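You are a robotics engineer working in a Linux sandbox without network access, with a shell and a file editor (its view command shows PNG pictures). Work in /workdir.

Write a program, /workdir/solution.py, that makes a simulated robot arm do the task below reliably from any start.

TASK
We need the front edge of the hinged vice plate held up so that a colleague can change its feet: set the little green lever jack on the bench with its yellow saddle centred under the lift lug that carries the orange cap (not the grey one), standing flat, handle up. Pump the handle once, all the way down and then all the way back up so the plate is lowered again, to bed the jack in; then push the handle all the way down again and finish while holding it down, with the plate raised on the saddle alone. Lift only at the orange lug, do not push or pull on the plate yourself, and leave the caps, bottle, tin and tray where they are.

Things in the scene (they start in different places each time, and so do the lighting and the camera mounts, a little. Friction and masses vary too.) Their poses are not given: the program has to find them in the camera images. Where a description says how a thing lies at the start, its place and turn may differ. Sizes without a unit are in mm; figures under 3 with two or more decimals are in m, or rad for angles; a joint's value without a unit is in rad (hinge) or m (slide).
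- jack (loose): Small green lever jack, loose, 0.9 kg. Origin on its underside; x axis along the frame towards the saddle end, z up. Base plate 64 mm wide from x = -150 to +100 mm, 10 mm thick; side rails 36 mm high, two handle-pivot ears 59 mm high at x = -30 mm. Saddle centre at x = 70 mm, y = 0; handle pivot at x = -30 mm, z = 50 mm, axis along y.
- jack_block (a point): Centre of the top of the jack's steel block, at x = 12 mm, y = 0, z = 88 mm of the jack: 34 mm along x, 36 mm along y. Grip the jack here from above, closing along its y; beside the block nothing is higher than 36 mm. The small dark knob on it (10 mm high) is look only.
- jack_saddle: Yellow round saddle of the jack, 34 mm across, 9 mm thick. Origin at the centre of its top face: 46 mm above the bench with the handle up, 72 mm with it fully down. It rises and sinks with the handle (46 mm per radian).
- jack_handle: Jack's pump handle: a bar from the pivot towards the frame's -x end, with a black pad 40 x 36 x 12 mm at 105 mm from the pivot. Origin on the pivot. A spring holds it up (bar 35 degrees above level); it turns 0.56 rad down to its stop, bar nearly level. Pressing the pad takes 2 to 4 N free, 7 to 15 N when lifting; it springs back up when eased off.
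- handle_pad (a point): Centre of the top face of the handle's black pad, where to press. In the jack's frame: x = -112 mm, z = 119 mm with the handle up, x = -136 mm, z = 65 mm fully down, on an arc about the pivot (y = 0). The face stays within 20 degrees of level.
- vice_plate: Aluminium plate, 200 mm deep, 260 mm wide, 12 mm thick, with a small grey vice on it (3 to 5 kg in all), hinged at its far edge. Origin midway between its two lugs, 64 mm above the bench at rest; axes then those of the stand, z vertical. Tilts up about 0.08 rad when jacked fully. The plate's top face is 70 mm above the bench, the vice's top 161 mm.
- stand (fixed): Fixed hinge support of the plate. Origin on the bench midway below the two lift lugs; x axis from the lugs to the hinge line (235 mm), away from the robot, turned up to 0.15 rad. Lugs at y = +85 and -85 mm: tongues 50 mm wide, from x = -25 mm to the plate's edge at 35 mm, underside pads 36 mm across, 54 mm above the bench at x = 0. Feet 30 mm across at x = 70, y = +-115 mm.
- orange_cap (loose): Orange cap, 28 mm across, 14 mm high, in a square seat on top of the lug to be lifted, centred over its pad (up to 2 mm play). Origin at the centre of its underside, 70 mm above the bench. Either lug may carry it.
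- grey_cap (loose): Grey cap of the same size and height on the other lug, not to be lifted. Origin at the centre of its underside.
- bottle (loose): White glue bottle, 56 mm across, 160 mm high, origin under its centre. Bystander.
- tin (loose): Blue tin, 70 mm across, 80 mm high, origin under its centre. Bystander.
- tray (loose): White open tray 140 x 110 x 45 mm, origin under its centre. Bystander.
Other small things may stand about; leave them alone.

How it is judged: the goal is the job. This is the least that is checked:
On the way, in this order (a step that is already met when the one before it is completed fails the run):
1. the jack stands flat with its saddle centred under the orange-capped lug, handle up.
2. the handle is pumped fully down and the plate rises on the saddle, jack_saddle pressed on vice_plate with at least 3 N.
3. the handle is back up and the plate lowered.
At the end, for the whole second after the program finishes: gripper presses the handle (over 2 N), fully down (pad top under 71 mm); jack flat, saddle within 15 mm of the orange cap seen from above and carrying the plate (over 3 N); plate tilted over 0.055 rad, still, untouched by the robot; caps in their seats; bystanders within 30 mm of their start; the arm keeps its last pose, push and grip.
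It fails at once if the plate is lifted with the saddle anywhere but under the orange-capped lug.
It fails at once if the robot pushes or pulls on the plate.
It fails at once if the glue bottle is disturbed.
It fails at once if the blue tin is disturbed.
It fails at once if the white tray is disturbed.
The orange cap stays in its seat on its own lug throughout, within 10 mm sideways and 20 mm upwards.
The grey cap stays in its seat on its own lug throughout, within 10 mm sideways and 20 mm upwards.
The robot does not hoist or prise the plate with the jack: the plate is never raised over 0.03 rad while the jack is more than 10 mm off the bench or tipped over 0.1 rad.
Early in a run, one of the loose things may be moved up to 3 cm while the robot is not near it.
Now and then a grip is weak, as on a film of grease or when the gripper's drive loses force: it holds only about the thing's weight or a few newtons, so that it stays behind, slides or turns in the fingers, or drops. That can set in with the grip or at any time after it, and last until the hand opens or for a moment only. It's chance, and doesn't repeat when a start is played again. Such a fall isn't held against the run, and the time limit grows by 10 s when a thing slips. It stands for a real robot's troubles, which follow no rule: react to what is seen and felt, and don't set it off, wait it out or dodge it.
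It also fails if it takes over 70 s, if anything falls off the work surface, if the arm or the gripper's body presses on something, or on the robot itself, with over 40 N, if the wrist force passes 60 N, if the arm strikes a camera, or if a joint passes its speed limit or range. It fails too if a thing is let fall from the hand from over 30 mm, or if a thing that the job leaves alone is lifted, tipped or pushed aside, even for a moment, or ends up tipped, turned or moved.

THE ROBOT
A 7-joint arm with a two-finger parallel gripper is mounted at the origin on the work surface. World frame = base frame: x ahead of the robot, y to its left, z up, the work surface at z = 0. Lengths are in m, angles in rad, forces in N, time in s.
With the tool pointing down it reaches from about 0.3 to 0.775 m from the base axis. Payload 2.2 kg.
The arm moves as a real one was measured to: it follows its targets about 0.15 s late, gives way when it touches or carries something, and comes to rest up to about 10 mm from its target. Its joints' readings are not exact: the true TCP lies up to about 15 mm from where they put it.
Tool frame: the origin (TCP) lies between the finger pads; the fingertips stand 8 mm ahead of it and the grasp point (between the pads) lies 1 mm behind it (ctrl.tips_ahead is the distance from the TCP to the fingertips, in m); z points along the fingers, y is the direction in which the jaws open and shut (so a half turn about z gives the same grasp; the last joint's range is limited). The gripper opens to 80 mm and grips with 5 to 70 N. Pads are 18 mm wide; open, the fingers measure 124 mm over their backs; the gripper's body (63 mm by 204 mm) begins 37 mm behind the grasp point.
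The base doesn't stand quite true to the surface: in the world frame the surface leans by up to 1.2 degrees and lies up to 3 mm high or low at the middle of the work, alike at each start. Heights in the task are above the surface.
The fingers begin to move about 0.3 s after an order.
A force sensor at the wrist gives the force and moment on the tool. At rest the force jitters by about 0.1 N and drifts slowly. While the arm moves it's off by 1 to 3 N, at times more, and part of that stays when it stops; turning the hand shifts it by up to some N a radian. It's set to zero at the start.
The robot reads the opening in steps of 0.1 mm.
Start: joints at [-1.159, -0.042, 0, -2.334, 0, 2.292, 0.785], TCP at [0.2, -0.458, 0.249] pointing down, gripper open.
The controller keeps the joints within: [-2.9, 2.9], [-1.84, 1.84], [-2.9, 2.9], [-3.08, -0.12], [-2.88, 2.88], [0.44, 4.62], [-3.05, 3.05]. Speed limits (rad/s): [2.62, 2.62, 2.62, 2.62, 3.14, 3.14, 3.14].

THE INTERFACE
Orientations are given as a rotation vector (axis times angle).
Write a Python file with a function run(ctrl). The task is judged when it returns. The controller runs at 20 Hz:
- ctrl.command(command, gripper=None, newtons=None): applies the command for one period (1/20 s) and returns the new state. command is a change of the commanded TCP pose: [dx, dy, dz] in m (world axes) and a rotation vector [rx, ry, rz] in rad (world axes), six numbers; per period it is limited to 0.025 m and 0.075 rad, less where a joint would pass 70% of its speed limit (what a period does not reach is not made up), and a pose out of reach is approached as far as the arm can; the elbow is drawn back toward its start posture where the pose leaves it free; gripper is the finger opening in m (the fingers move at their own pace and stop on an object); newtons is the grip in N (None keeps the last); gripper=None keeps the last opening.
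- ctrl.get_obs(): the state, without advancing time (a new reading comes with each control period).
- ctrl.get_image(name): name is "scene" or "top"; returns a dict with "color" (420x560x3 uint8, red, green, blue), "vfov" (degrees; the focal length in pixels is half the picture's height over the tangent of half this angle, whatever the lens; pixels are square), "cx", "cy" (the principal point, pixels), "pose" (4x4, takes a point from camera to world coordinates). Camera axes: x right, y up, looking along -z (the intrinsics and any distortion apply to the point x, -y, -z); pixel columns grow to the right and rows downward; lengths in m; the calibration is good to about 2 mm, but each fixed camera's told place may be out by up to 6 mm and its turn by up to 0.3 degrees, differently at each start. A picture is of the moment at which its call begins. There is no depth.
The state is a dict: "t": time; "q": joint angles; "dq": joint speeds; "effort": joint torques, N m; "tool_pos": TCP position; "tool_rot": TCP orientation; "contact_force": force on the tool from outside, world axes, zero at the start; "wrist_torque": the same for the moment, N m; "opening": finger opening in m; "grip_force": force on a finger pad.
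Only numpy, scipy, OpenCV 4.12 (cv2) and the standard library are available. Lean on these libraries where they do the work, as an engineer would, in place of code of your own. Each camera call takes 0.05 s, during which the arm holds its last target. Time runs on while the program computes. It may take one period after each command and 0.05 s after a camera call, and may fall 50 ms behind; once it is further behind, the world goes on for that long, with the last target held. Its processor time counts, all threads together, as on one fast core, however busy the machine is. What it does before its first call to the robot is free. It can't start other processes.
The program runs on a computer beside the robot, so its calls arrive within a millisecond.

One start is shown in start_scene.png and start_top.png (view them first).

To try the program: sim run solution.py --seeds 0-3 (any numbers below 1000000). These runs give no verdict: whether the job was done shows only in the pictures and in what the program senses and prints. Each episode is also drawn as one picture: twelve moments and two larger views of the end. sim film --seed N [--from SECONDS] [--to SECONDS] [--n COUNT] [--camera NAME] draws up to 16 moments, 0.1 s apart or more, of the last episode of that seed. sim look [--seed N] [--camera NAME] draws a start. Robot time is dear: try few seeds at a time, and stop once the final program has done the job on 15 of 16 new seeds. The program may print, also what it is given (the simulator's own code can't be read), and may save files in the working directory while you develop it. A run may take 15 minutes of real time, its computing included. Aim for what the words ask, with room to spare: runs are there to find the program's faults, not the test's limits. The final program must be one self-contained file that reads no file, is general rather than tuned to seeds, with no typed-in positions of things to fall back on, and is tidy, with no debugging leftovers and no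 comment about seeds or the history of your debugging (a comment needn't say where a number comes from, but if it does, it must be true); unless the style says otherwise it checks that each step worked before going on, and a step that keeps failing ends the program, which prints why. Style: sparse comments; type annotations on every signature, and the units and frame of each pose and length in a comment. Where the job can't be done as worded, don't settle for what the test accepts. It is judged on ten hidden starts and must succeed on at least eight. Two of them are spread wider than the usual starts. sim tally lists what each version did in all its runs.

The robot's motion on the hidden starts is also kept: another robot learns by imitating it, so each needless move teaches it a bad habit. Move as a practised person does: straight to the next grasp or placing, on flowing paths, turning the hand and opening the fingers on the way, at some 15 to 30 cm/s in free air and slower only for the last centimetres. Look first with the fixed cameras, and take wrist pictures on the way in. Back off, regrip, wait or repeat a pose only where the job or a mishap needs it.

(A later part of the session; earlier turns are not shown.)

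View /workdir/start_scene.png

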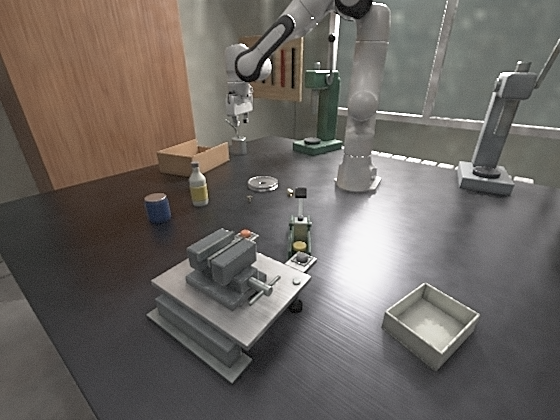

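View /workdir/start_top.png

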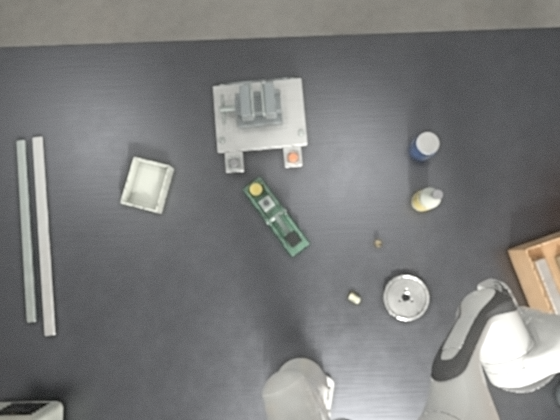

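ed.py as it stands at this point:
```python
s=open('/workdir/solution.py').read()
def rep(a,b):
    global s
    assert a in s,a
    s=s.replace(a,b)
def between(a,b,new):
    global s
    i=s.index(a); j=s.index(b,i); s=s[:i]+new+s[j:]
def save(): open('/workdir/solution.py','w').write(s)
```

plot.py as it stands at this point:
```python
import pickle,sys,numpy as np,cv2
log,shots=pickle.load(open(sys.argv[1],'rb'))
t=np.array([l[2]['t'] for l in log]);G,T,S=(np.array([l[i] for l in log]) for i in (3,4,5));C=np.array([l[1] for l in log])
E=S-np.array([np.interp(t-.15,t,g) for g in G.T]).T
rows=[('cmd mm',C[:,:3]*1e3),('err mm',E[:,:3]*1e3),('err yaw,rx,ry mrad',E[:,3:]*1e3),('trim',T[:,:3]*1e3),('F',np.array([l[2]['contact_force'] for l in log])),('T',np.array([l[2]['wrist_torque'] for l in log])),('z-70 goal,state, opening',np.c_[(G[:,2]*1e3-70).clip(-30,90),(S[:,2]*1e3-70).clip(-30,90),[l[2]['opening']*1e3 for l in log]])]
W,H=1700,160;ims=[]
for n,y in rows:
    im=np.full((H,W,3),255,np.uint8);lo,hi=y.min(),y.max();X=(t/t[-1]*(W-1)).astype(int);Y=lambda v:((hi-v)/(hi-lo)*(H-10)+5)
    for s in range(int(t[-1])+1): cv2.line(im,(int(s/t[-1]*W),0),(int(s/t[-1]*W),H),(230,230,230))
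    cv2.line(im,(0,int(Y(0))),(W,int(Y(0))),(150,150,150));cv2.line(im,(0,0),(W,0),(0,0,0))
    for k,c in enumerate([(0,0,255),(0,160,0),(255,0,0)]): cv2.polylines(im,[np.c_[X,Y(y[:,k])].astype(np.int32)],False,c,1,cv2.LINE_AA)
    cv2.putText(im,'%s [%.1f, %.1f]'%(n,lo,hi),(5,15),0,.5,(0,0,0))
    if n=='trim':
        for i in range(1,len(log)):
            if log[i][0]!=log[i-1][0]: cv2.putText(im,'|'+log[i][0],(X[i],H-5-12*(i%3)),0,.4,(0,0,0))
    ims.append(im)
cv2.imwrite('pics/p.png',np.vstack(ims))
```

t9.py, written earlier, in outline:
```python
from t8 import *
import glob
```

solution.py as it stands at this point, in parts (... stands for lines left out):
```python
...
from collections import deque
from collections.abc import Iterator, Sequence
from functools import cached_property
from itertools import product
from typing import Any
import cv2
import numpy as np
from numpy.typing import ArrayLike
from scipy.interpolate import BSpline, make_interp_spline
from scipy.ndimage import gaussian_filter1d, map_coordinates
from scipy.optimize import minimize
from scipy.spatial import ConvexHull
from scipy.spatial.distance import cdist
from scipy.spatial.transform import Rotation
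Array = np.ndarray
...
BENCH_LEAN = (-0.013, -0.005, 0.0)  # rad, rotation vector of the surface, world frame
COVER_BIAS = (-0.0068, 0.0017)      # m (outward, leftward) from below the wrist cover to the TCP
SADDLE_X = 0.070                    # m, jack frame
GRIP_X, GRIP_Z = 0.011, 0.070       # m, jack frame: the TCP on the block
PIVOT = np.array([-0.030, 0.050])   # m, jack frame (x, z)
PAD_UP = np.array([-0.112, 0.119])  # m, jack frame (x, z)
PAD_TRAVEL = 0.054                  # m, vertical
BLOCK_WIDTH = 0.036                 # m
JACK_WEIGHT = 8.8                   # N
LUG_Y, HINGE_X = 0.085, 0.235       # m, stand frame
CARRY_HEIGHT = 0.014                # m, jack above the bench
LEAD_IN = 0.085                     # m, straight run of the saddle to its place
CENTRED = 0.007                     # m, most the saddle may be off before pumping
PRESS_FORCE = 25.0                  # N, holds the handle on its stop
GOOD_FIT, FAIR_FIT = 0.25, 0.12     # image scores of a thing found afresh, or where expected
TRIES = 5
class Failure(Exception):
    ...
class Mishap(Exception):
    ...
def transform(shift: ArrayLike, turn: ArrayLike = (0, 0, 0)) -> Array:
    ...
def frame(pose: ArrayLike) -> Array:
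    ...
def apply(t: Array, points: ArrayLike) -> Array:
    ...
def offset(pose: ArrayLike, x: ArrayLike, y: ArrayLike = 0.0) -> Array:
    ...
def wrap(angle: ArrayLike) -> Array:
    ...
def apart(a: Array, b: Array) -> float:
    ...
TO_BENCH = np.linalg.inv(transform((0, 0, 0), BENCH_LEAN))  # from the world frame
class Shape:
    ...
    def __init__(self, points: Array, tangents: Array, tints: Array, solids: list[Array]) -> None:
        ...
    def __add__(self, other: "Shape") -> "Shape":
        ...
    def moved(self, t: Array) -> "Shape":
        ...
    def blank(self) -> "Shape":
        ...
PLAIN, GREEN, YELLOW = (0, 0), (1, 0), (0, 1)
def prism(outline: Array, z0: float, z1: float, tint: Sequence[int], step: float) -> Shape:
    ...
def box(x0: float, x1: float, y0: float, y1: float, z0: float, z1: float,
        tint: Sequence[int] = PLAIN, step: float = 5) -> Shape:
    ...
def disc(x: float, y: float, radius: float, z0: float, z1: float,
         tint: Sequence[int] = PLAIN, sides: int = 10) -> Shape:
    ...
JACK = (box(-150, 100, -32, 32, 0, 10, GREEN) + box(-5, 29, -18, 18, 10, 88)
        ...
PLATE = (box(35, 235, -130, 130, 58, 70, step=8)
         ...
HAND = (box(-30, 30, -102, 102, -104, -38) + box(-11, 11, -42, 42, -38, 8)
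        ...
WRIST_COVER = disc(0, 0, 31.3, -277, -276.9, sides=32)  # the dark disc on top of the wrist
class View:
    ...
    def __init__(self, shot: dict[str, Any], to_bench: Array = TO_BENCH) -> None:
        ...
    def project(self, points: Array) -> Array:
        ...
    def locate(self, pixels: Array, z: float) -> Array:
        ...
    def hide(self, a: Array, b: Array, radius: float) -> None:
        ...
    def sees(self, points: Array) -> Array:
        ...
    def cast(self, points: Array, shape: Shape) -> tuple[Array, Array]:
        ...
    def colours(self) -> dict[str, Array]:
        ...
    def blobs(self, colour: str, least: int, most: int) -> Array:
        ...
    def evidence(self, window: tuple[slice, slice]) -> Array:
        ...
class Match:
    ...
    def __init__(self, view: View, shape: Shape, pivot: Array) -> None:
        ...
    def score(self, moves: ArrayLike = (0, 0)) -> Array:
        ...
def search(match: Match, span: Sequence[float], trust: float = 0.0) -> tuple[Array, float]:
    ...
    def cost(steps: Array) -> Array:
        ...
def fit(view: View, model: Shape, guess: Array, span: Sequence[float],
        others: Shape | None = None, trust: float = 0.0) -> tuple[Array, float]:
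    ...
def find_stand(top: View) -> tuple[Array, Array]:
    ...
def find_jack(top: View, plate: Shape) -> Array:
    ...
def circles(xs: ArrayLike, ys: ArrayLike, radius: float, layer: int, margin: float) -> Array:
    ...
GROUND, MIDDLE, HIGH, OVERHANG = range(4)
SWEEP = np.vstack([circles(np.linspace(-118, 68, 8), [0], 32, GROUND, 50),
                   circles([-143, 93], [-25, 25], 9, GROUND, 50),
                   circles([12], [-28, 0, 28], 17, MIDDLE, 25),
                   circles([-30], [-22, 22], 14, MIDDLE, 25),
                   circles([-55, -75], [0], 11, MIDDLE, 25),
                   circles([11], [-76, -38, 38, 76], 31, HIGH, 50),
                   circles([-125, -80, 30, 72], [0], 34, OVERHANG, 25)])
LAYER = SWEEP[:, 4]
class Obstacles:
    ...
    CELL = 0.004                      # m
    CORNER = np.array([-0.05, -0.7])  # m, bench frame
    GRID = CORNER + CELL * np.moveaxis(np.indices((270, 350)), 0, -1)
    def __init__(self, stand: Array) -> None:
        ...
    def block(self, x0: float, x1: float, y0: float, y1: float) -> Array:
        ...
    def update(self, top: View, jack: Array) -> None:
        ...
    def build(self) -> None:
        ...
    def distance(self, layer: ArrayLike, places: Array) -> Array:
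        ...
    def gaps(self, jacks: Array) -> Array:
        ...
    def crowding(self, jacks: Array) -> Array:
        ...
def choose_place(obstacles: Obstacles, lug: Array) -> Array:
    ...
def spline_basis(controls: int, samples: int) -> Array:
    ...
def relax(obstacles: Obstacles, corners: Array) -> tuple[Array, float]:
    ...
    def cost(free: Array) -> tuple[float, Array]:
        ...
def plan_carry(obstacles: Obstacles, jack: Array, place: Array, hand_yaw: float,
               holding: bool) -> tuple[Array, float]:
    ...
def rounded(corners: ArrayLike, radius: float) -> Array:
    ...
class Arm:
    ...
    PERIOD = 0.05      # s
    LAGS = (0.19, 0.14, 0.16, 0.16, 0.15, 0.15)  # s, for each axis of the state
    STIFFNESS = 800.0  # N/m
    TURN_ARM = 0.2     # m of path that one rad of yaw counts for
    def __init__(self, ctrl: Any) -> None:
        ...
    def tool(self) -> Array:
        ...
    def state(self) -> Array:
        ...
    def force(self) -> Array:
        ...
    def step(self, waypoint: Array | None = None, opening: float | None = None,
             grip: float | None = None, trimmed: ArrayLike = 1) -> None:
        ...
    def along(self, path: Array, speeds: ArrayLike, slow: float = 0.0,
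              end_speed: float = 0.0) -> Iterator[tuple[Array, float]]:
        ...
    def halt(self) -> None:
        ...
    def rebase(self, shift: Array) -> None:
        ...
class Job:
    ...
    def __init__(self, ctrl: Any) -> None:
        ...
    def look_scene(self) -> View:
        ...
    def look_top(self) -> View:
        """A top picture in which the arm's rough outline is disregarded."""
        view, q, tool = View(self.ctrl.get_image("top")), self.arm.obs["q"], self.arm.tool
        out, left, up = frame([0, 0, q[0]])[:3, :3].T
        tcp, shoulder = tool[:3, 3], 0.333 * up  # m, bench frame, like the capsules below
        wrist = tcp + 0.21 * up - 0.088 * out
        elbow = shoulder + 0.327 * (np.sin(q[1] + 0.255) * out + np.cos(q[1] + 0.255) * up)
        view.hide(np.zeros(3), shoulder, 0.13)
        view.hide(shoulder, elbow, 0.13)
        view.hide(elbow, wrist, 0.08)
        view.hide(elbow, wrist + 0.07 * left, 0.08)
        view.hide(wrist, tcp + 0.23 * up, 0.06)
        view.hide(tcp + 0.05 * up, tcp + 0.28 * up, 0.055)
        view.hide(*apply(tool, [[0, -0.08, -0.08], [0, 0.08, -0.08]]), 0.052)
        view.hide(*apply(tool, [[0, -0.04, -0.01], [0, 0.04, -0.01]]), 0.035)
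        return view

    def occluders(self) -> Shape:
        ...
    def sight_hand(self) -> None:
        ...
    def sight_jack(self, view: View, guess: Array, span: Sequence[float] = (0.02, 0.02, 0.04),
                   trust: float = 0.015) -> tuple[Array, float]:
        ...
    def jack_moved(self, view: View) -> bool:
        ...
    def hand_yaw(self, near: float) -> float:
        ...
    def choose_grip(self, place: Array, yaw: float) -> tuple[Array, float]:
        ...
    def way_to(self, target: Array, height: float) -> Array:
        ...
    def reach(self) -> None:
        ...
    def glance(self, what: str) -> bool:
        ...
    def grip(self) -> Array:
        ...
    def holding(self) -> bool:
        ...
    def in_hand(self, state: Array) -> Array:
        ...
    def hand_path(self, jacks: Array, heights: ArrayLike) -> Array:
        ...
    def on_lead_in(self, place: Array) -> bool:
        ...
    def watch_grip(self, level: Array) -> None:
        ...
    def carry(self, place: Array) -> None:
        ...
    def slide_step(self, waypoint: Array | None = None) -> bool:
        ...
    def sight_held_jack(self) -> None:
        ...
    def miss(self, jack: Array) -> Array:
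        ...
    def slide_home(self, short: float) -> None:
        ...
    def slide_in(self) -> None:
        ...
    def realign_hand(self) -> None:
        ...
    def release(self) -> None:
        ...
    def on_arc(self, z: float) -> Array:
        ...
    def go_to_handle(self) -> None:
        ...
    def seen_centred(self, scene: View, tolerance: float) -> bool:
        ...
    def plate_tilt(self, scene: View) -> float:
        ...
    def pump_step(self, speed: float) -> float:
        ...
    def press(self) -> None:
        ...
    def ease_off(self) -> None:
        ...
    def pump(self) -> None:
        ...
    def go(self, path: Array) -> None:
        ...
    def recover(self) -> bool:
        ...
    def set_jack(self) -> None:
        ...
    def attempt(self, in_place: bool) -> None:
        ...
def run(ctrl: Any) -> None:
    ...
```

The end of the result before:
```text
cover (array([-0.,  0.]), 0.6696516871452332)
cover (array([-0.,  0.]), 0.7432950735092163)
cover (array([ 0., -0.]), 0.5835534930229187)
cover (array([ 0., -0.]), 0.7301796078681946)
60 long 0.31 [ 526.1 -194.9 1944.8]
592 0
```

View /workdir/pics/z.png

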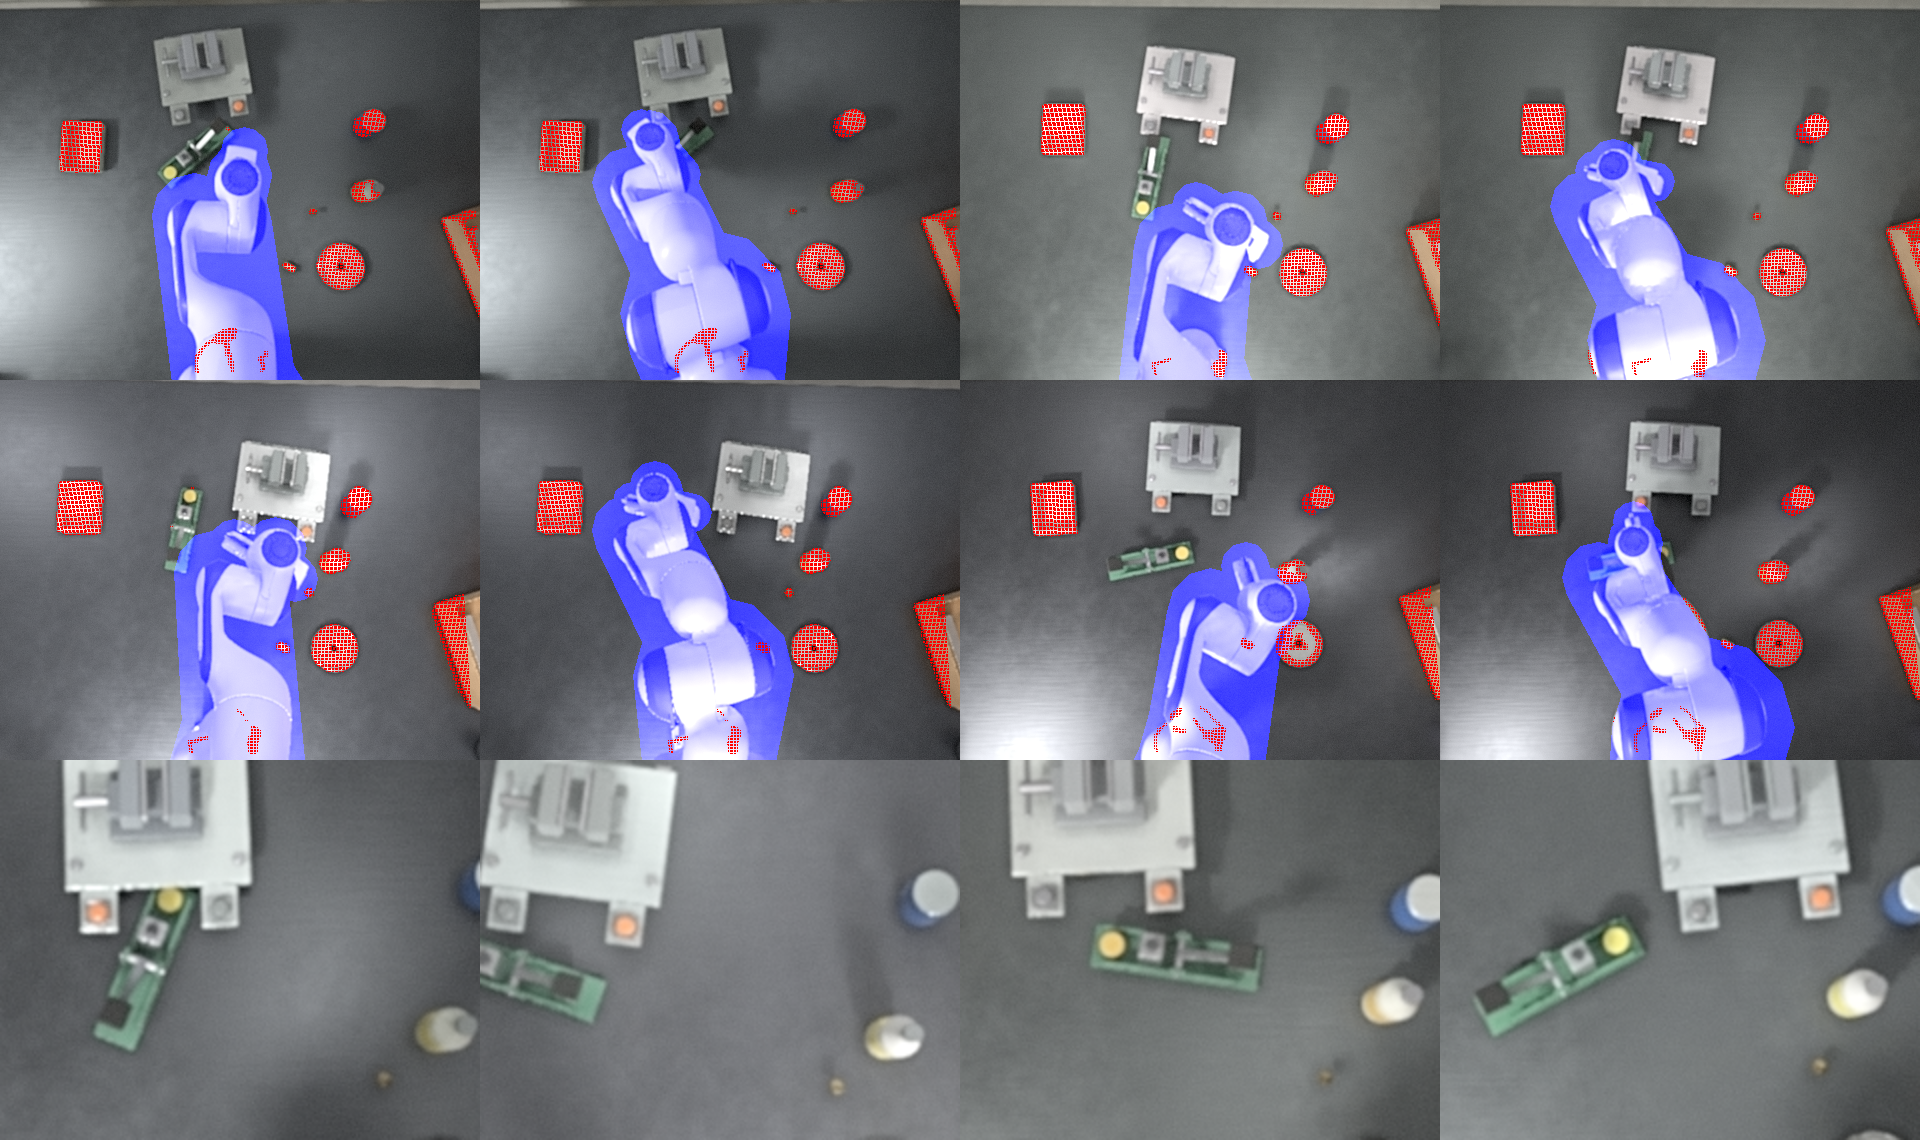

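```bash
cd /workdir; python3 - <<'E'
from ed import *
rep("        view.hide(elbow, wrist, 0.08)\n","        view.hide(elbow, 0.4 * elbow + 0.6 * wrist, 0.11)\n        view.hide(elbow, wrist, 0.085)\n")
save()
E
mkdir -p old; mv data/r*.pkl old; cat solution.py harness.py > trial.py; sim run trial.py --seeds 16,32,66,183,189; OPENBLAS_NUM_THREADS=1 python3 t9.py $(ls -tr data/r*.pkl); sim tally
```

```text
seed 16: ran (17.39 s, 0.24 s of it while the program computed)
  peaks (forces smoothed over 0.04 s; joint_speed as a share of its limit): {'wrist_N': 32.81, 'joint_speed': 0.46}
  printed:
    2.2 jack_moved [ -6.6 -17.2   0. ] | 3.1 sight_hand [-10.6   0.6   0. ] | 4.1 reach err [ 1.9  0.7  8.3 -0.7 -4.2 -0.1] | 4.7 grip hand [ 503.6   94.1   68.9 -261.7] | 0.33 8.4 sight_held held [   6.6    2.7 3126. ] z 67.1 | 0.27 9.3 sight_held held [   7.1    3.7 3121.9] z 68.5 | 9.6 slide_in saddle [-3.2 -1.3] | 0.31 11.3 seen_centr saddle [-1.6 -1.3] | 13.1 press gap 11.3 F [-3.8  0.2 26.9] | 0.0 0.31 14.2 seen_centr saddle [-2.3 -1.7] | 16.0 press gap 9.7 F [-5.1 -0.7 24.5] | Done: the handle is held down and the plate is up on the saddle.
    /workdir/data/r3530977.pkl
seed 32: ran (16.3 s, 0.25 s of it while the program computed)
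  peaks (forces smoothed over 0.04 s; joint_speed as a share of its limit): {'wrist_N': 34.53, 'joint_speed': 0.41}
  printed:
    3.5 sight_hand [-5.7 10.4  0. ] | 3.8 jack_moved [ 24.    7.4 -10.4] | 4.7 reach err [  0.5  -0.9   1.6   0.7 -14.8  -5.4] | 5.2 grip hand [654.1 157.6  81.  119.3] | 0.32 7.5 sight_held held [-12.2   4.4  -2.4] z 74.6 | 0.18 8.4 sight_held held [-12.    5.6  -7. ] z 76.2 | 8.7 slide_in saddle [-3.2  0.2] | 0.22 10.2 seen_centr saddle [0.8 1.6] | 12.1 press gap 11.0 F [-4.2  0.9 24.1] | 0.0 0.22 13.2 seen_centr saddle [0.7 2.7] | 14.9 press gap 9.8 F [-7.7  1.7 27.8] | Done: the handle is held down and the plate is up on the saddle.
    /workdir/data/r3687767.pkl
seed 66: ran (15.45 s, 0.2 s of it while the program computed)
  peaks (forces smoothed over 0.04 s; joint_speed as a share of its limit): {'wrist_N': 28.33, 'joint_speed': 0.31}
  printed:
    2.2 jack_moved [  8.5 -14.6   4.4] | 3.1 sight_hand [-11.    1.6   0. ] | 4.2 reach err [ 2.4 -0.4  5.2  2.9 -9.7 -3.6] | 4.7 grip hand [ 598.1   75.8   68.5 -381.7] | 0.39 6.3 sight_held held [-17.2  -1.9   2.3] z 67.5 | 0.29 7.3 sight_held held [-17.2  -2.4   3.1] z 68.3 | 7.6 slide_in saddle [-4.  -0.2] | 0.32 9.3 seen_centr saddle [1.  1.7] | 11.2 press gap 12.1 F [-5.   0.2 24.7] | 0.0 0.30 12.3 seen_centr saddle [1.1 1.5] | 14.1 press gap 11.1 F [-7.3 -1.7 25.6] | Done: the handle is held down and the plate is up on the saddle.
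    /workdir/data/r3613563.pkl
seed 183: ran (16.88 s, 0.28 s of it while the program computed)
  peaks (forces smoothed over 0.04 s; joint_speed as a share of its limit): {'wrist_N': 31.45, 'joint_speed': 0.3}
  printed:
    3.2 jack_moved [-16.7 -19.9 -15.6] | 4.1 sight_hand [-2.3 -1.5  0. ] | 5.1 reach err [ 1.8  0.1  6.2  9.5 -7.8 -6.4] | 5.6 grip hand [ 559.5  241.6   68.5 1217.3] | 0.43 7.9 sight_held held [-8.8  0.4 14.6] z 66.6 | 0.33 8.8 sight_held held [-8.3  1.9 16.3] z 67.3 | 9.1 slide_in saddle [-3.   1.2] | 0.30 10.7 seen_centr saddle [-1.   1.3] | 12.6 press gap 13.3 F [-5.8 -2.1 26.1] | 0.0 0.31 13.7 seen_centr saddle [-1.8  1.4] | 15.5 press gap 12.1 F [-6.4 -2.5 23.2] | Done: the handle is held down and the plate is up on the saddle.
    /workdir/data/r3870336.pkl
seed 189: ran (15.76 s, 0.21 s of it while the program computed)
  peaks (forces smoothed over 0.04 s; joint_speed as a share of its limit): {'wrist_N': 27.94, 'joint_speed': 0.28}
  printed:
    2.8 jack_moved [-8.1 19.8 -8.8] | 3.1 sight_hand [-1.3  6.5  0. ] | 4.2 reach err [ 2.3  0.9  5.8  0.  -3.9 -2. ] | 4.7 grip hand [  543.3   124.4    79.2 -1082.3] | 0.42 6.8 sight_held held [-13.7   4.4  -2.4] z 78.7 | 0.31 7.8 sight_held held [-13.7   6.  -10.2] z 79.2 | 8.0 slide_in saddle [-0.7  2.9] | 0.27 9.7 seen_centr saddle [0.2 1.5] | 11.5 press gap 12.9 F [-5.6  0.4 23.5] | 0.0 0.27 12.7 seen_centr saddle [-0.1  1.3] | 14.4 press gap 12.4 F [-7.7 -0.3 23. ] | Done: the handle is held down and the plate is up on the saddle.
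    /workdir/data/r3620079.pkl
seed 16 drawn, picture: /workdir/pics/film_15_16.png
seed 32 drawn, picture: /workdir/pics/film_15_32.png
seed 66 drawn, picture: /workdir/pics/film_15_66.png
seed 183 drawn, picture: /workdir/pics/film_15_183.png
seed 189 drawn, picture: /workdir/pics/film_15_189.png
5 run
r3870336 top scores 0.59 0.62 scene 0.44 0.46 [-0.1  0.5 12.3] [ 0.2 -0.3  0.9] dz -1.5 | scene [-1.9  1.3] 0.31 top [-1.7 -0.2]
r3613563 top scores 0.57 0.60 scene 0.36 0.53 [ 0.8 -0.1  6.3] [-0.2  0.5 -2.9] dz -1.8 | scene [0.6 0. ] 0.3 top [3.2 0.5]
r3530977 top scores 0.63 0.57 scene 0.38 0.44 [ 1.1 -1.5  7.4] [-0.2  0.4 -2.7] dz 7.6 | scene [-2.5 -1.8] 0.31 top [ 1.2 -0.2]
r3687767 top scores 0.60 0.62 scene 0.47 0.48 [ -0.6  -0.4 -10.4] [ 0.4  0.5 -1.1] dz -1.0 | scene [1.1 3.4] 0.22 top [-0.1 -1.9]
r3620079 top scores 0.59 0.66 scene 0.41 0.40 [ -1.7  -0.5 -19.6] [ 0.1  0.7 -3.1] dz -1.2 | scene [-0.7  1. ] 0.27 top [1.2 0.8]
version 1, grab.py: 2 runs, on seeds 0-1; peak wrist force 0 N, highest fall 0 mm, largest shift of a thing to be left alone 0 mm
version 2, exp.py: 1 runs, on seeds 0; peak wrist force 26 N, highest fall 0 mm, largest shift of a thing to be left alone 0 mm
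version 3, trial.py: 2 runs, on seeds 0-1; peak wrist force 35 N, highest fall 0 mm, largest shift of a thing to be left alone 0 mm
version 4, trial.py: 5 runs, on seeds 2-6; peak wrist force 29 N, highest fall 0 mm, largest shift of a thing to be left alone 0 mm
version 5, trial.py: 5 runs, on seeds 16,32,66,183,189; peak wrist force 34 N, highest fall 0 mm, largest shift of a thing to be left alone 0 mm
The program as it stands hasn't run.
```

```bash
cd /workdir; python3 plot.py data/r3687767.pkl; cp pics/p.png pics/p2.png; python3 plot.py data/r3530977.pkl
```

View /workdir/pics/p.png

View /workdir/pics/p2.png

View /workdir/pics/film_15_32.png

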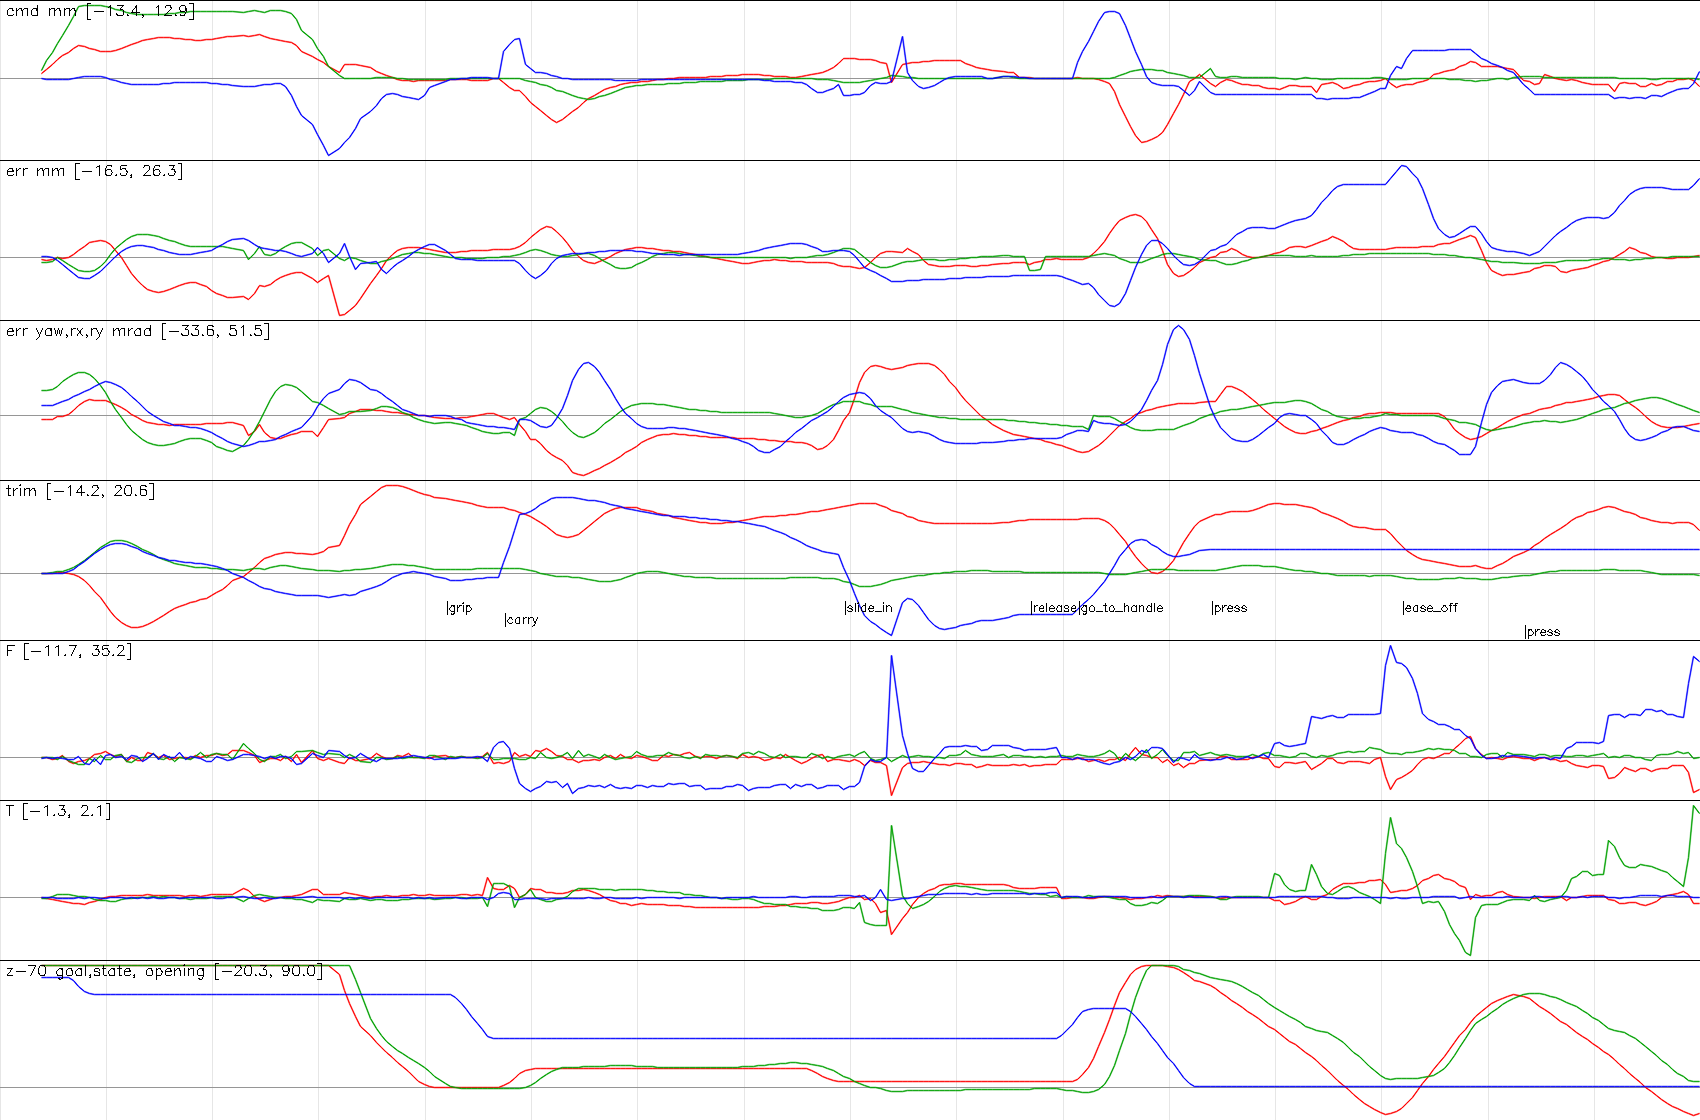

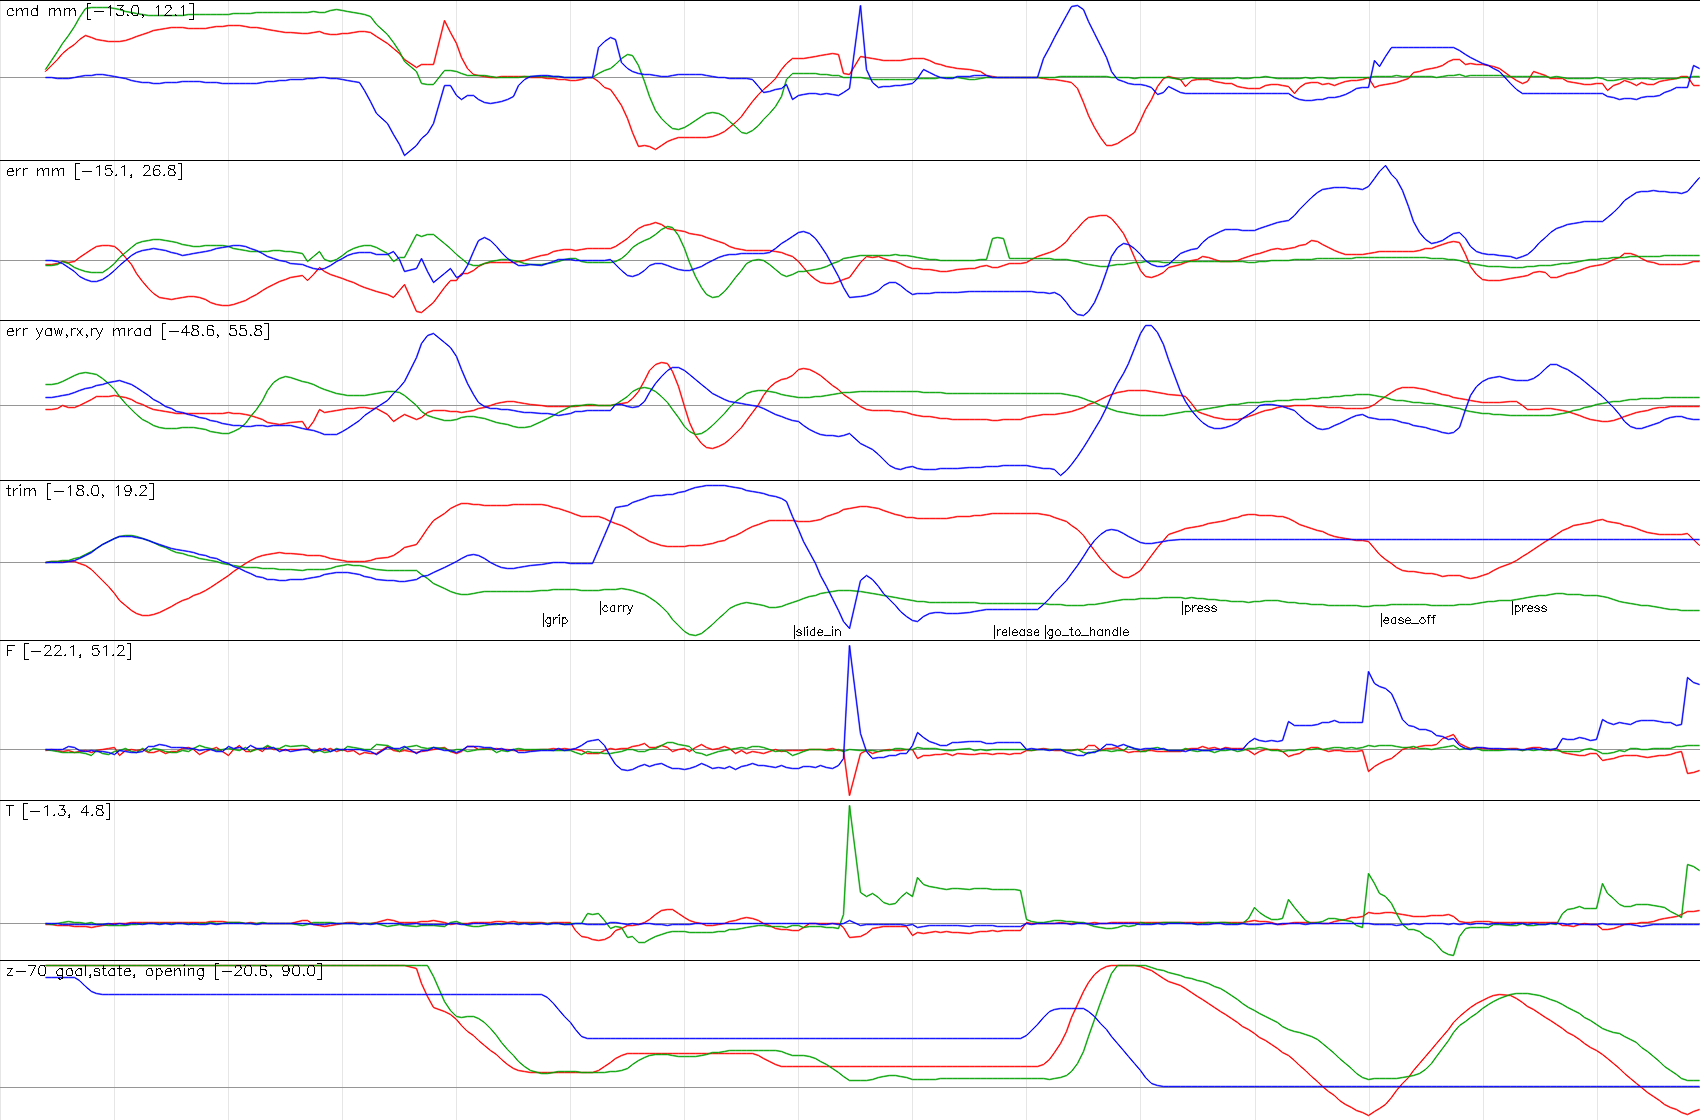

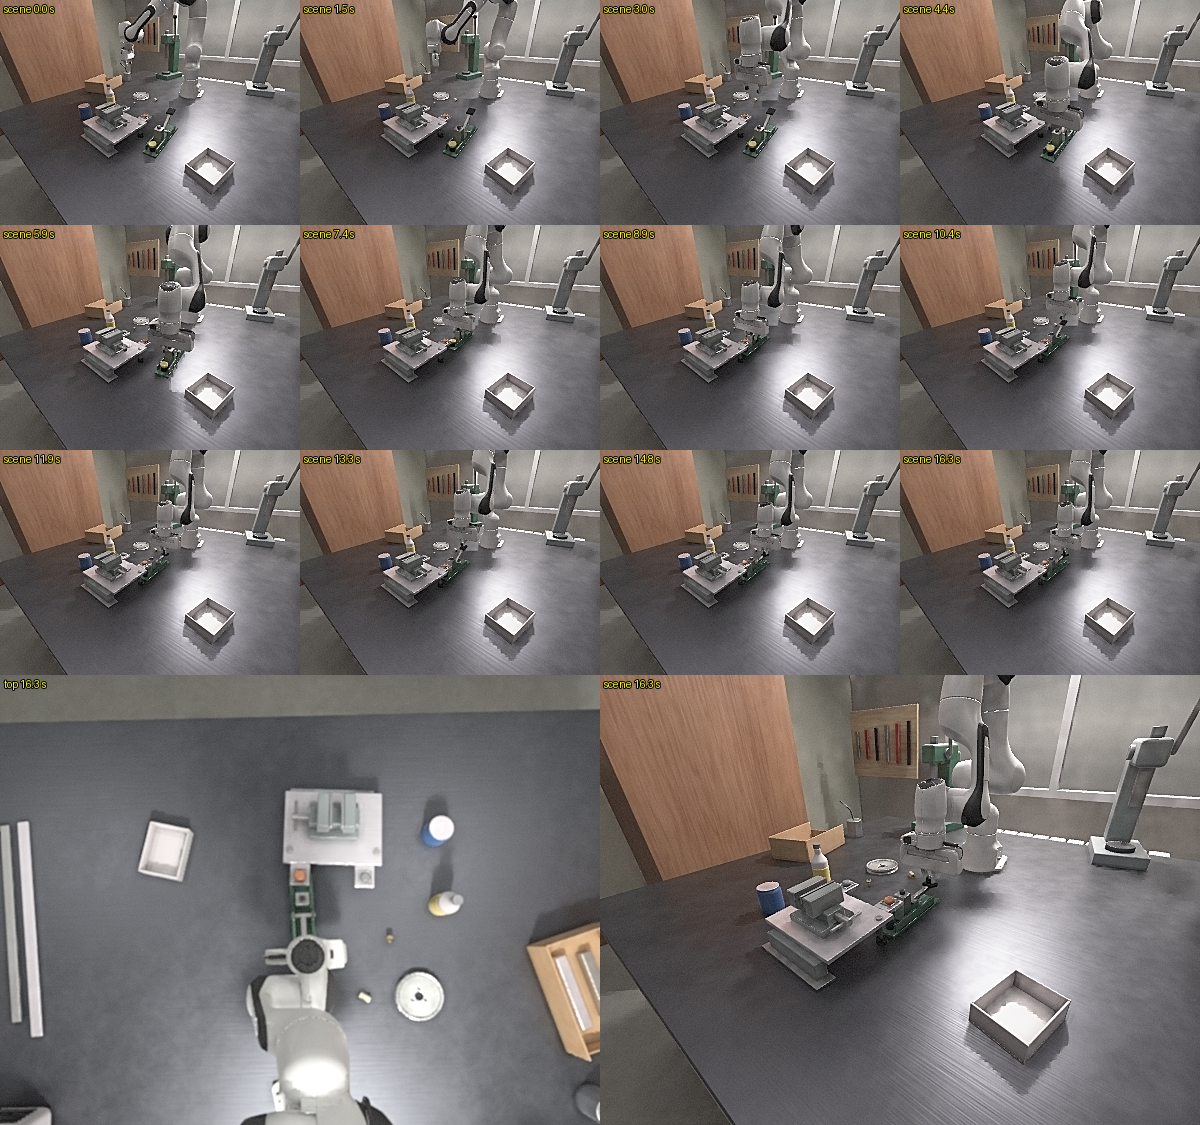

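```bash
cd /workdir; mv data/r*.pkl old; cat > t12.py <<'E'
from t9 import *
R=[]
for f in glob.glob('old/r*.pkl'):
    log,shots=pickle.load(open(f,'rb')); J=init(shots); both=PLATE.moved(frame(J.stand))+JACK.moved(frame(J.jack)); c=np.r_[J.stand[:2],.05]
    g=np.linspace(-.018,.018,7)
    sc=np.array([[search(Match(View(shots[1][3],transform(c,(-a,-b,0))@transform(-c)@J.scene_to_bench),both,J.stand),(.004,.004,0,0))[1] for b in g] for a in g])
    R.append(sc-sc.max()); i=np.unravel_index(sc.argmax(),sc.shape); print(g[list(i)]*1e3,end=' ')
print();print(np.mean(R,0)*100)
A=[];B=[]
for f in glob.glob('old/r*.pkl'):
    log,_=pickle.load(open(f,'rb')); ph=[l[0] for l in log]
    a=log[ph.index('carry')-1][5]; b=log[ph.index('release')][5]; A.append([*(b-a)[:2],np.hypot(*b[:2])-np.hypot(*a[:2]),1]);B.append((b-a)[2])
A=np.array(A)
for k in([0,1,3],[2,1,3],[2]):
    x=np.linalg.lstsq(A[:,k],B)[0];print(x*1e3,(A[:,k]@x-B)*1e3)
E
OPENBLAS_NUM_THREADS=1 python3 t12.py
```

```text
[  6. -12.] [ 6. -6.] [6. 0.] [ 0. -6.] [0. 0.] [0. 0.] [-6. -6.] [ 12. -12.] [12. -6.] [  6. -18.] [ 6. -6.] [ 12. -18.] 
[[-4.  -3.5 -3.2 -2.9 -3.2 -3.6 -4.3]
 [-3.2 -2.6 -2.  -1.9 -2.2 -3.  -3.9]
 [-2.2 -1.5 -1.  -1.1 -1.8 -2.7 -4.2]
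 [-1.8 -0.8 -0.5 -0.6 -1.3 -2.2 -3.7]
 [-1.7 -0.9 -0.5 -0.7 -1.4 -2.2 -4.1]
 [-1.  -0.9 -0.7 -1.1 -1.7 -2.2 -3.5]
 [-1.6 -1.3 -1.3 -1.6 -2.1 -2.7 -3.5]]
[25.7  4.9  0.2] [ 0.2  0.1 -0.3  0.1 -0.4  0.2 -0.4  0.2  0.5  0.1 -0.4 -0. ]
[26.2  4.7  0.4] [ 0.1 -0.1  0.4  0.1 -0.2 -0.1  0.2 -0.1 -0.4  0.2 -0.6  0.6]
[26.] [ 0.5  0.2  1.4 -0.  -0.7  0.1 -0.7 -0.3 -0.1  0.3  0.7  1.6]
```

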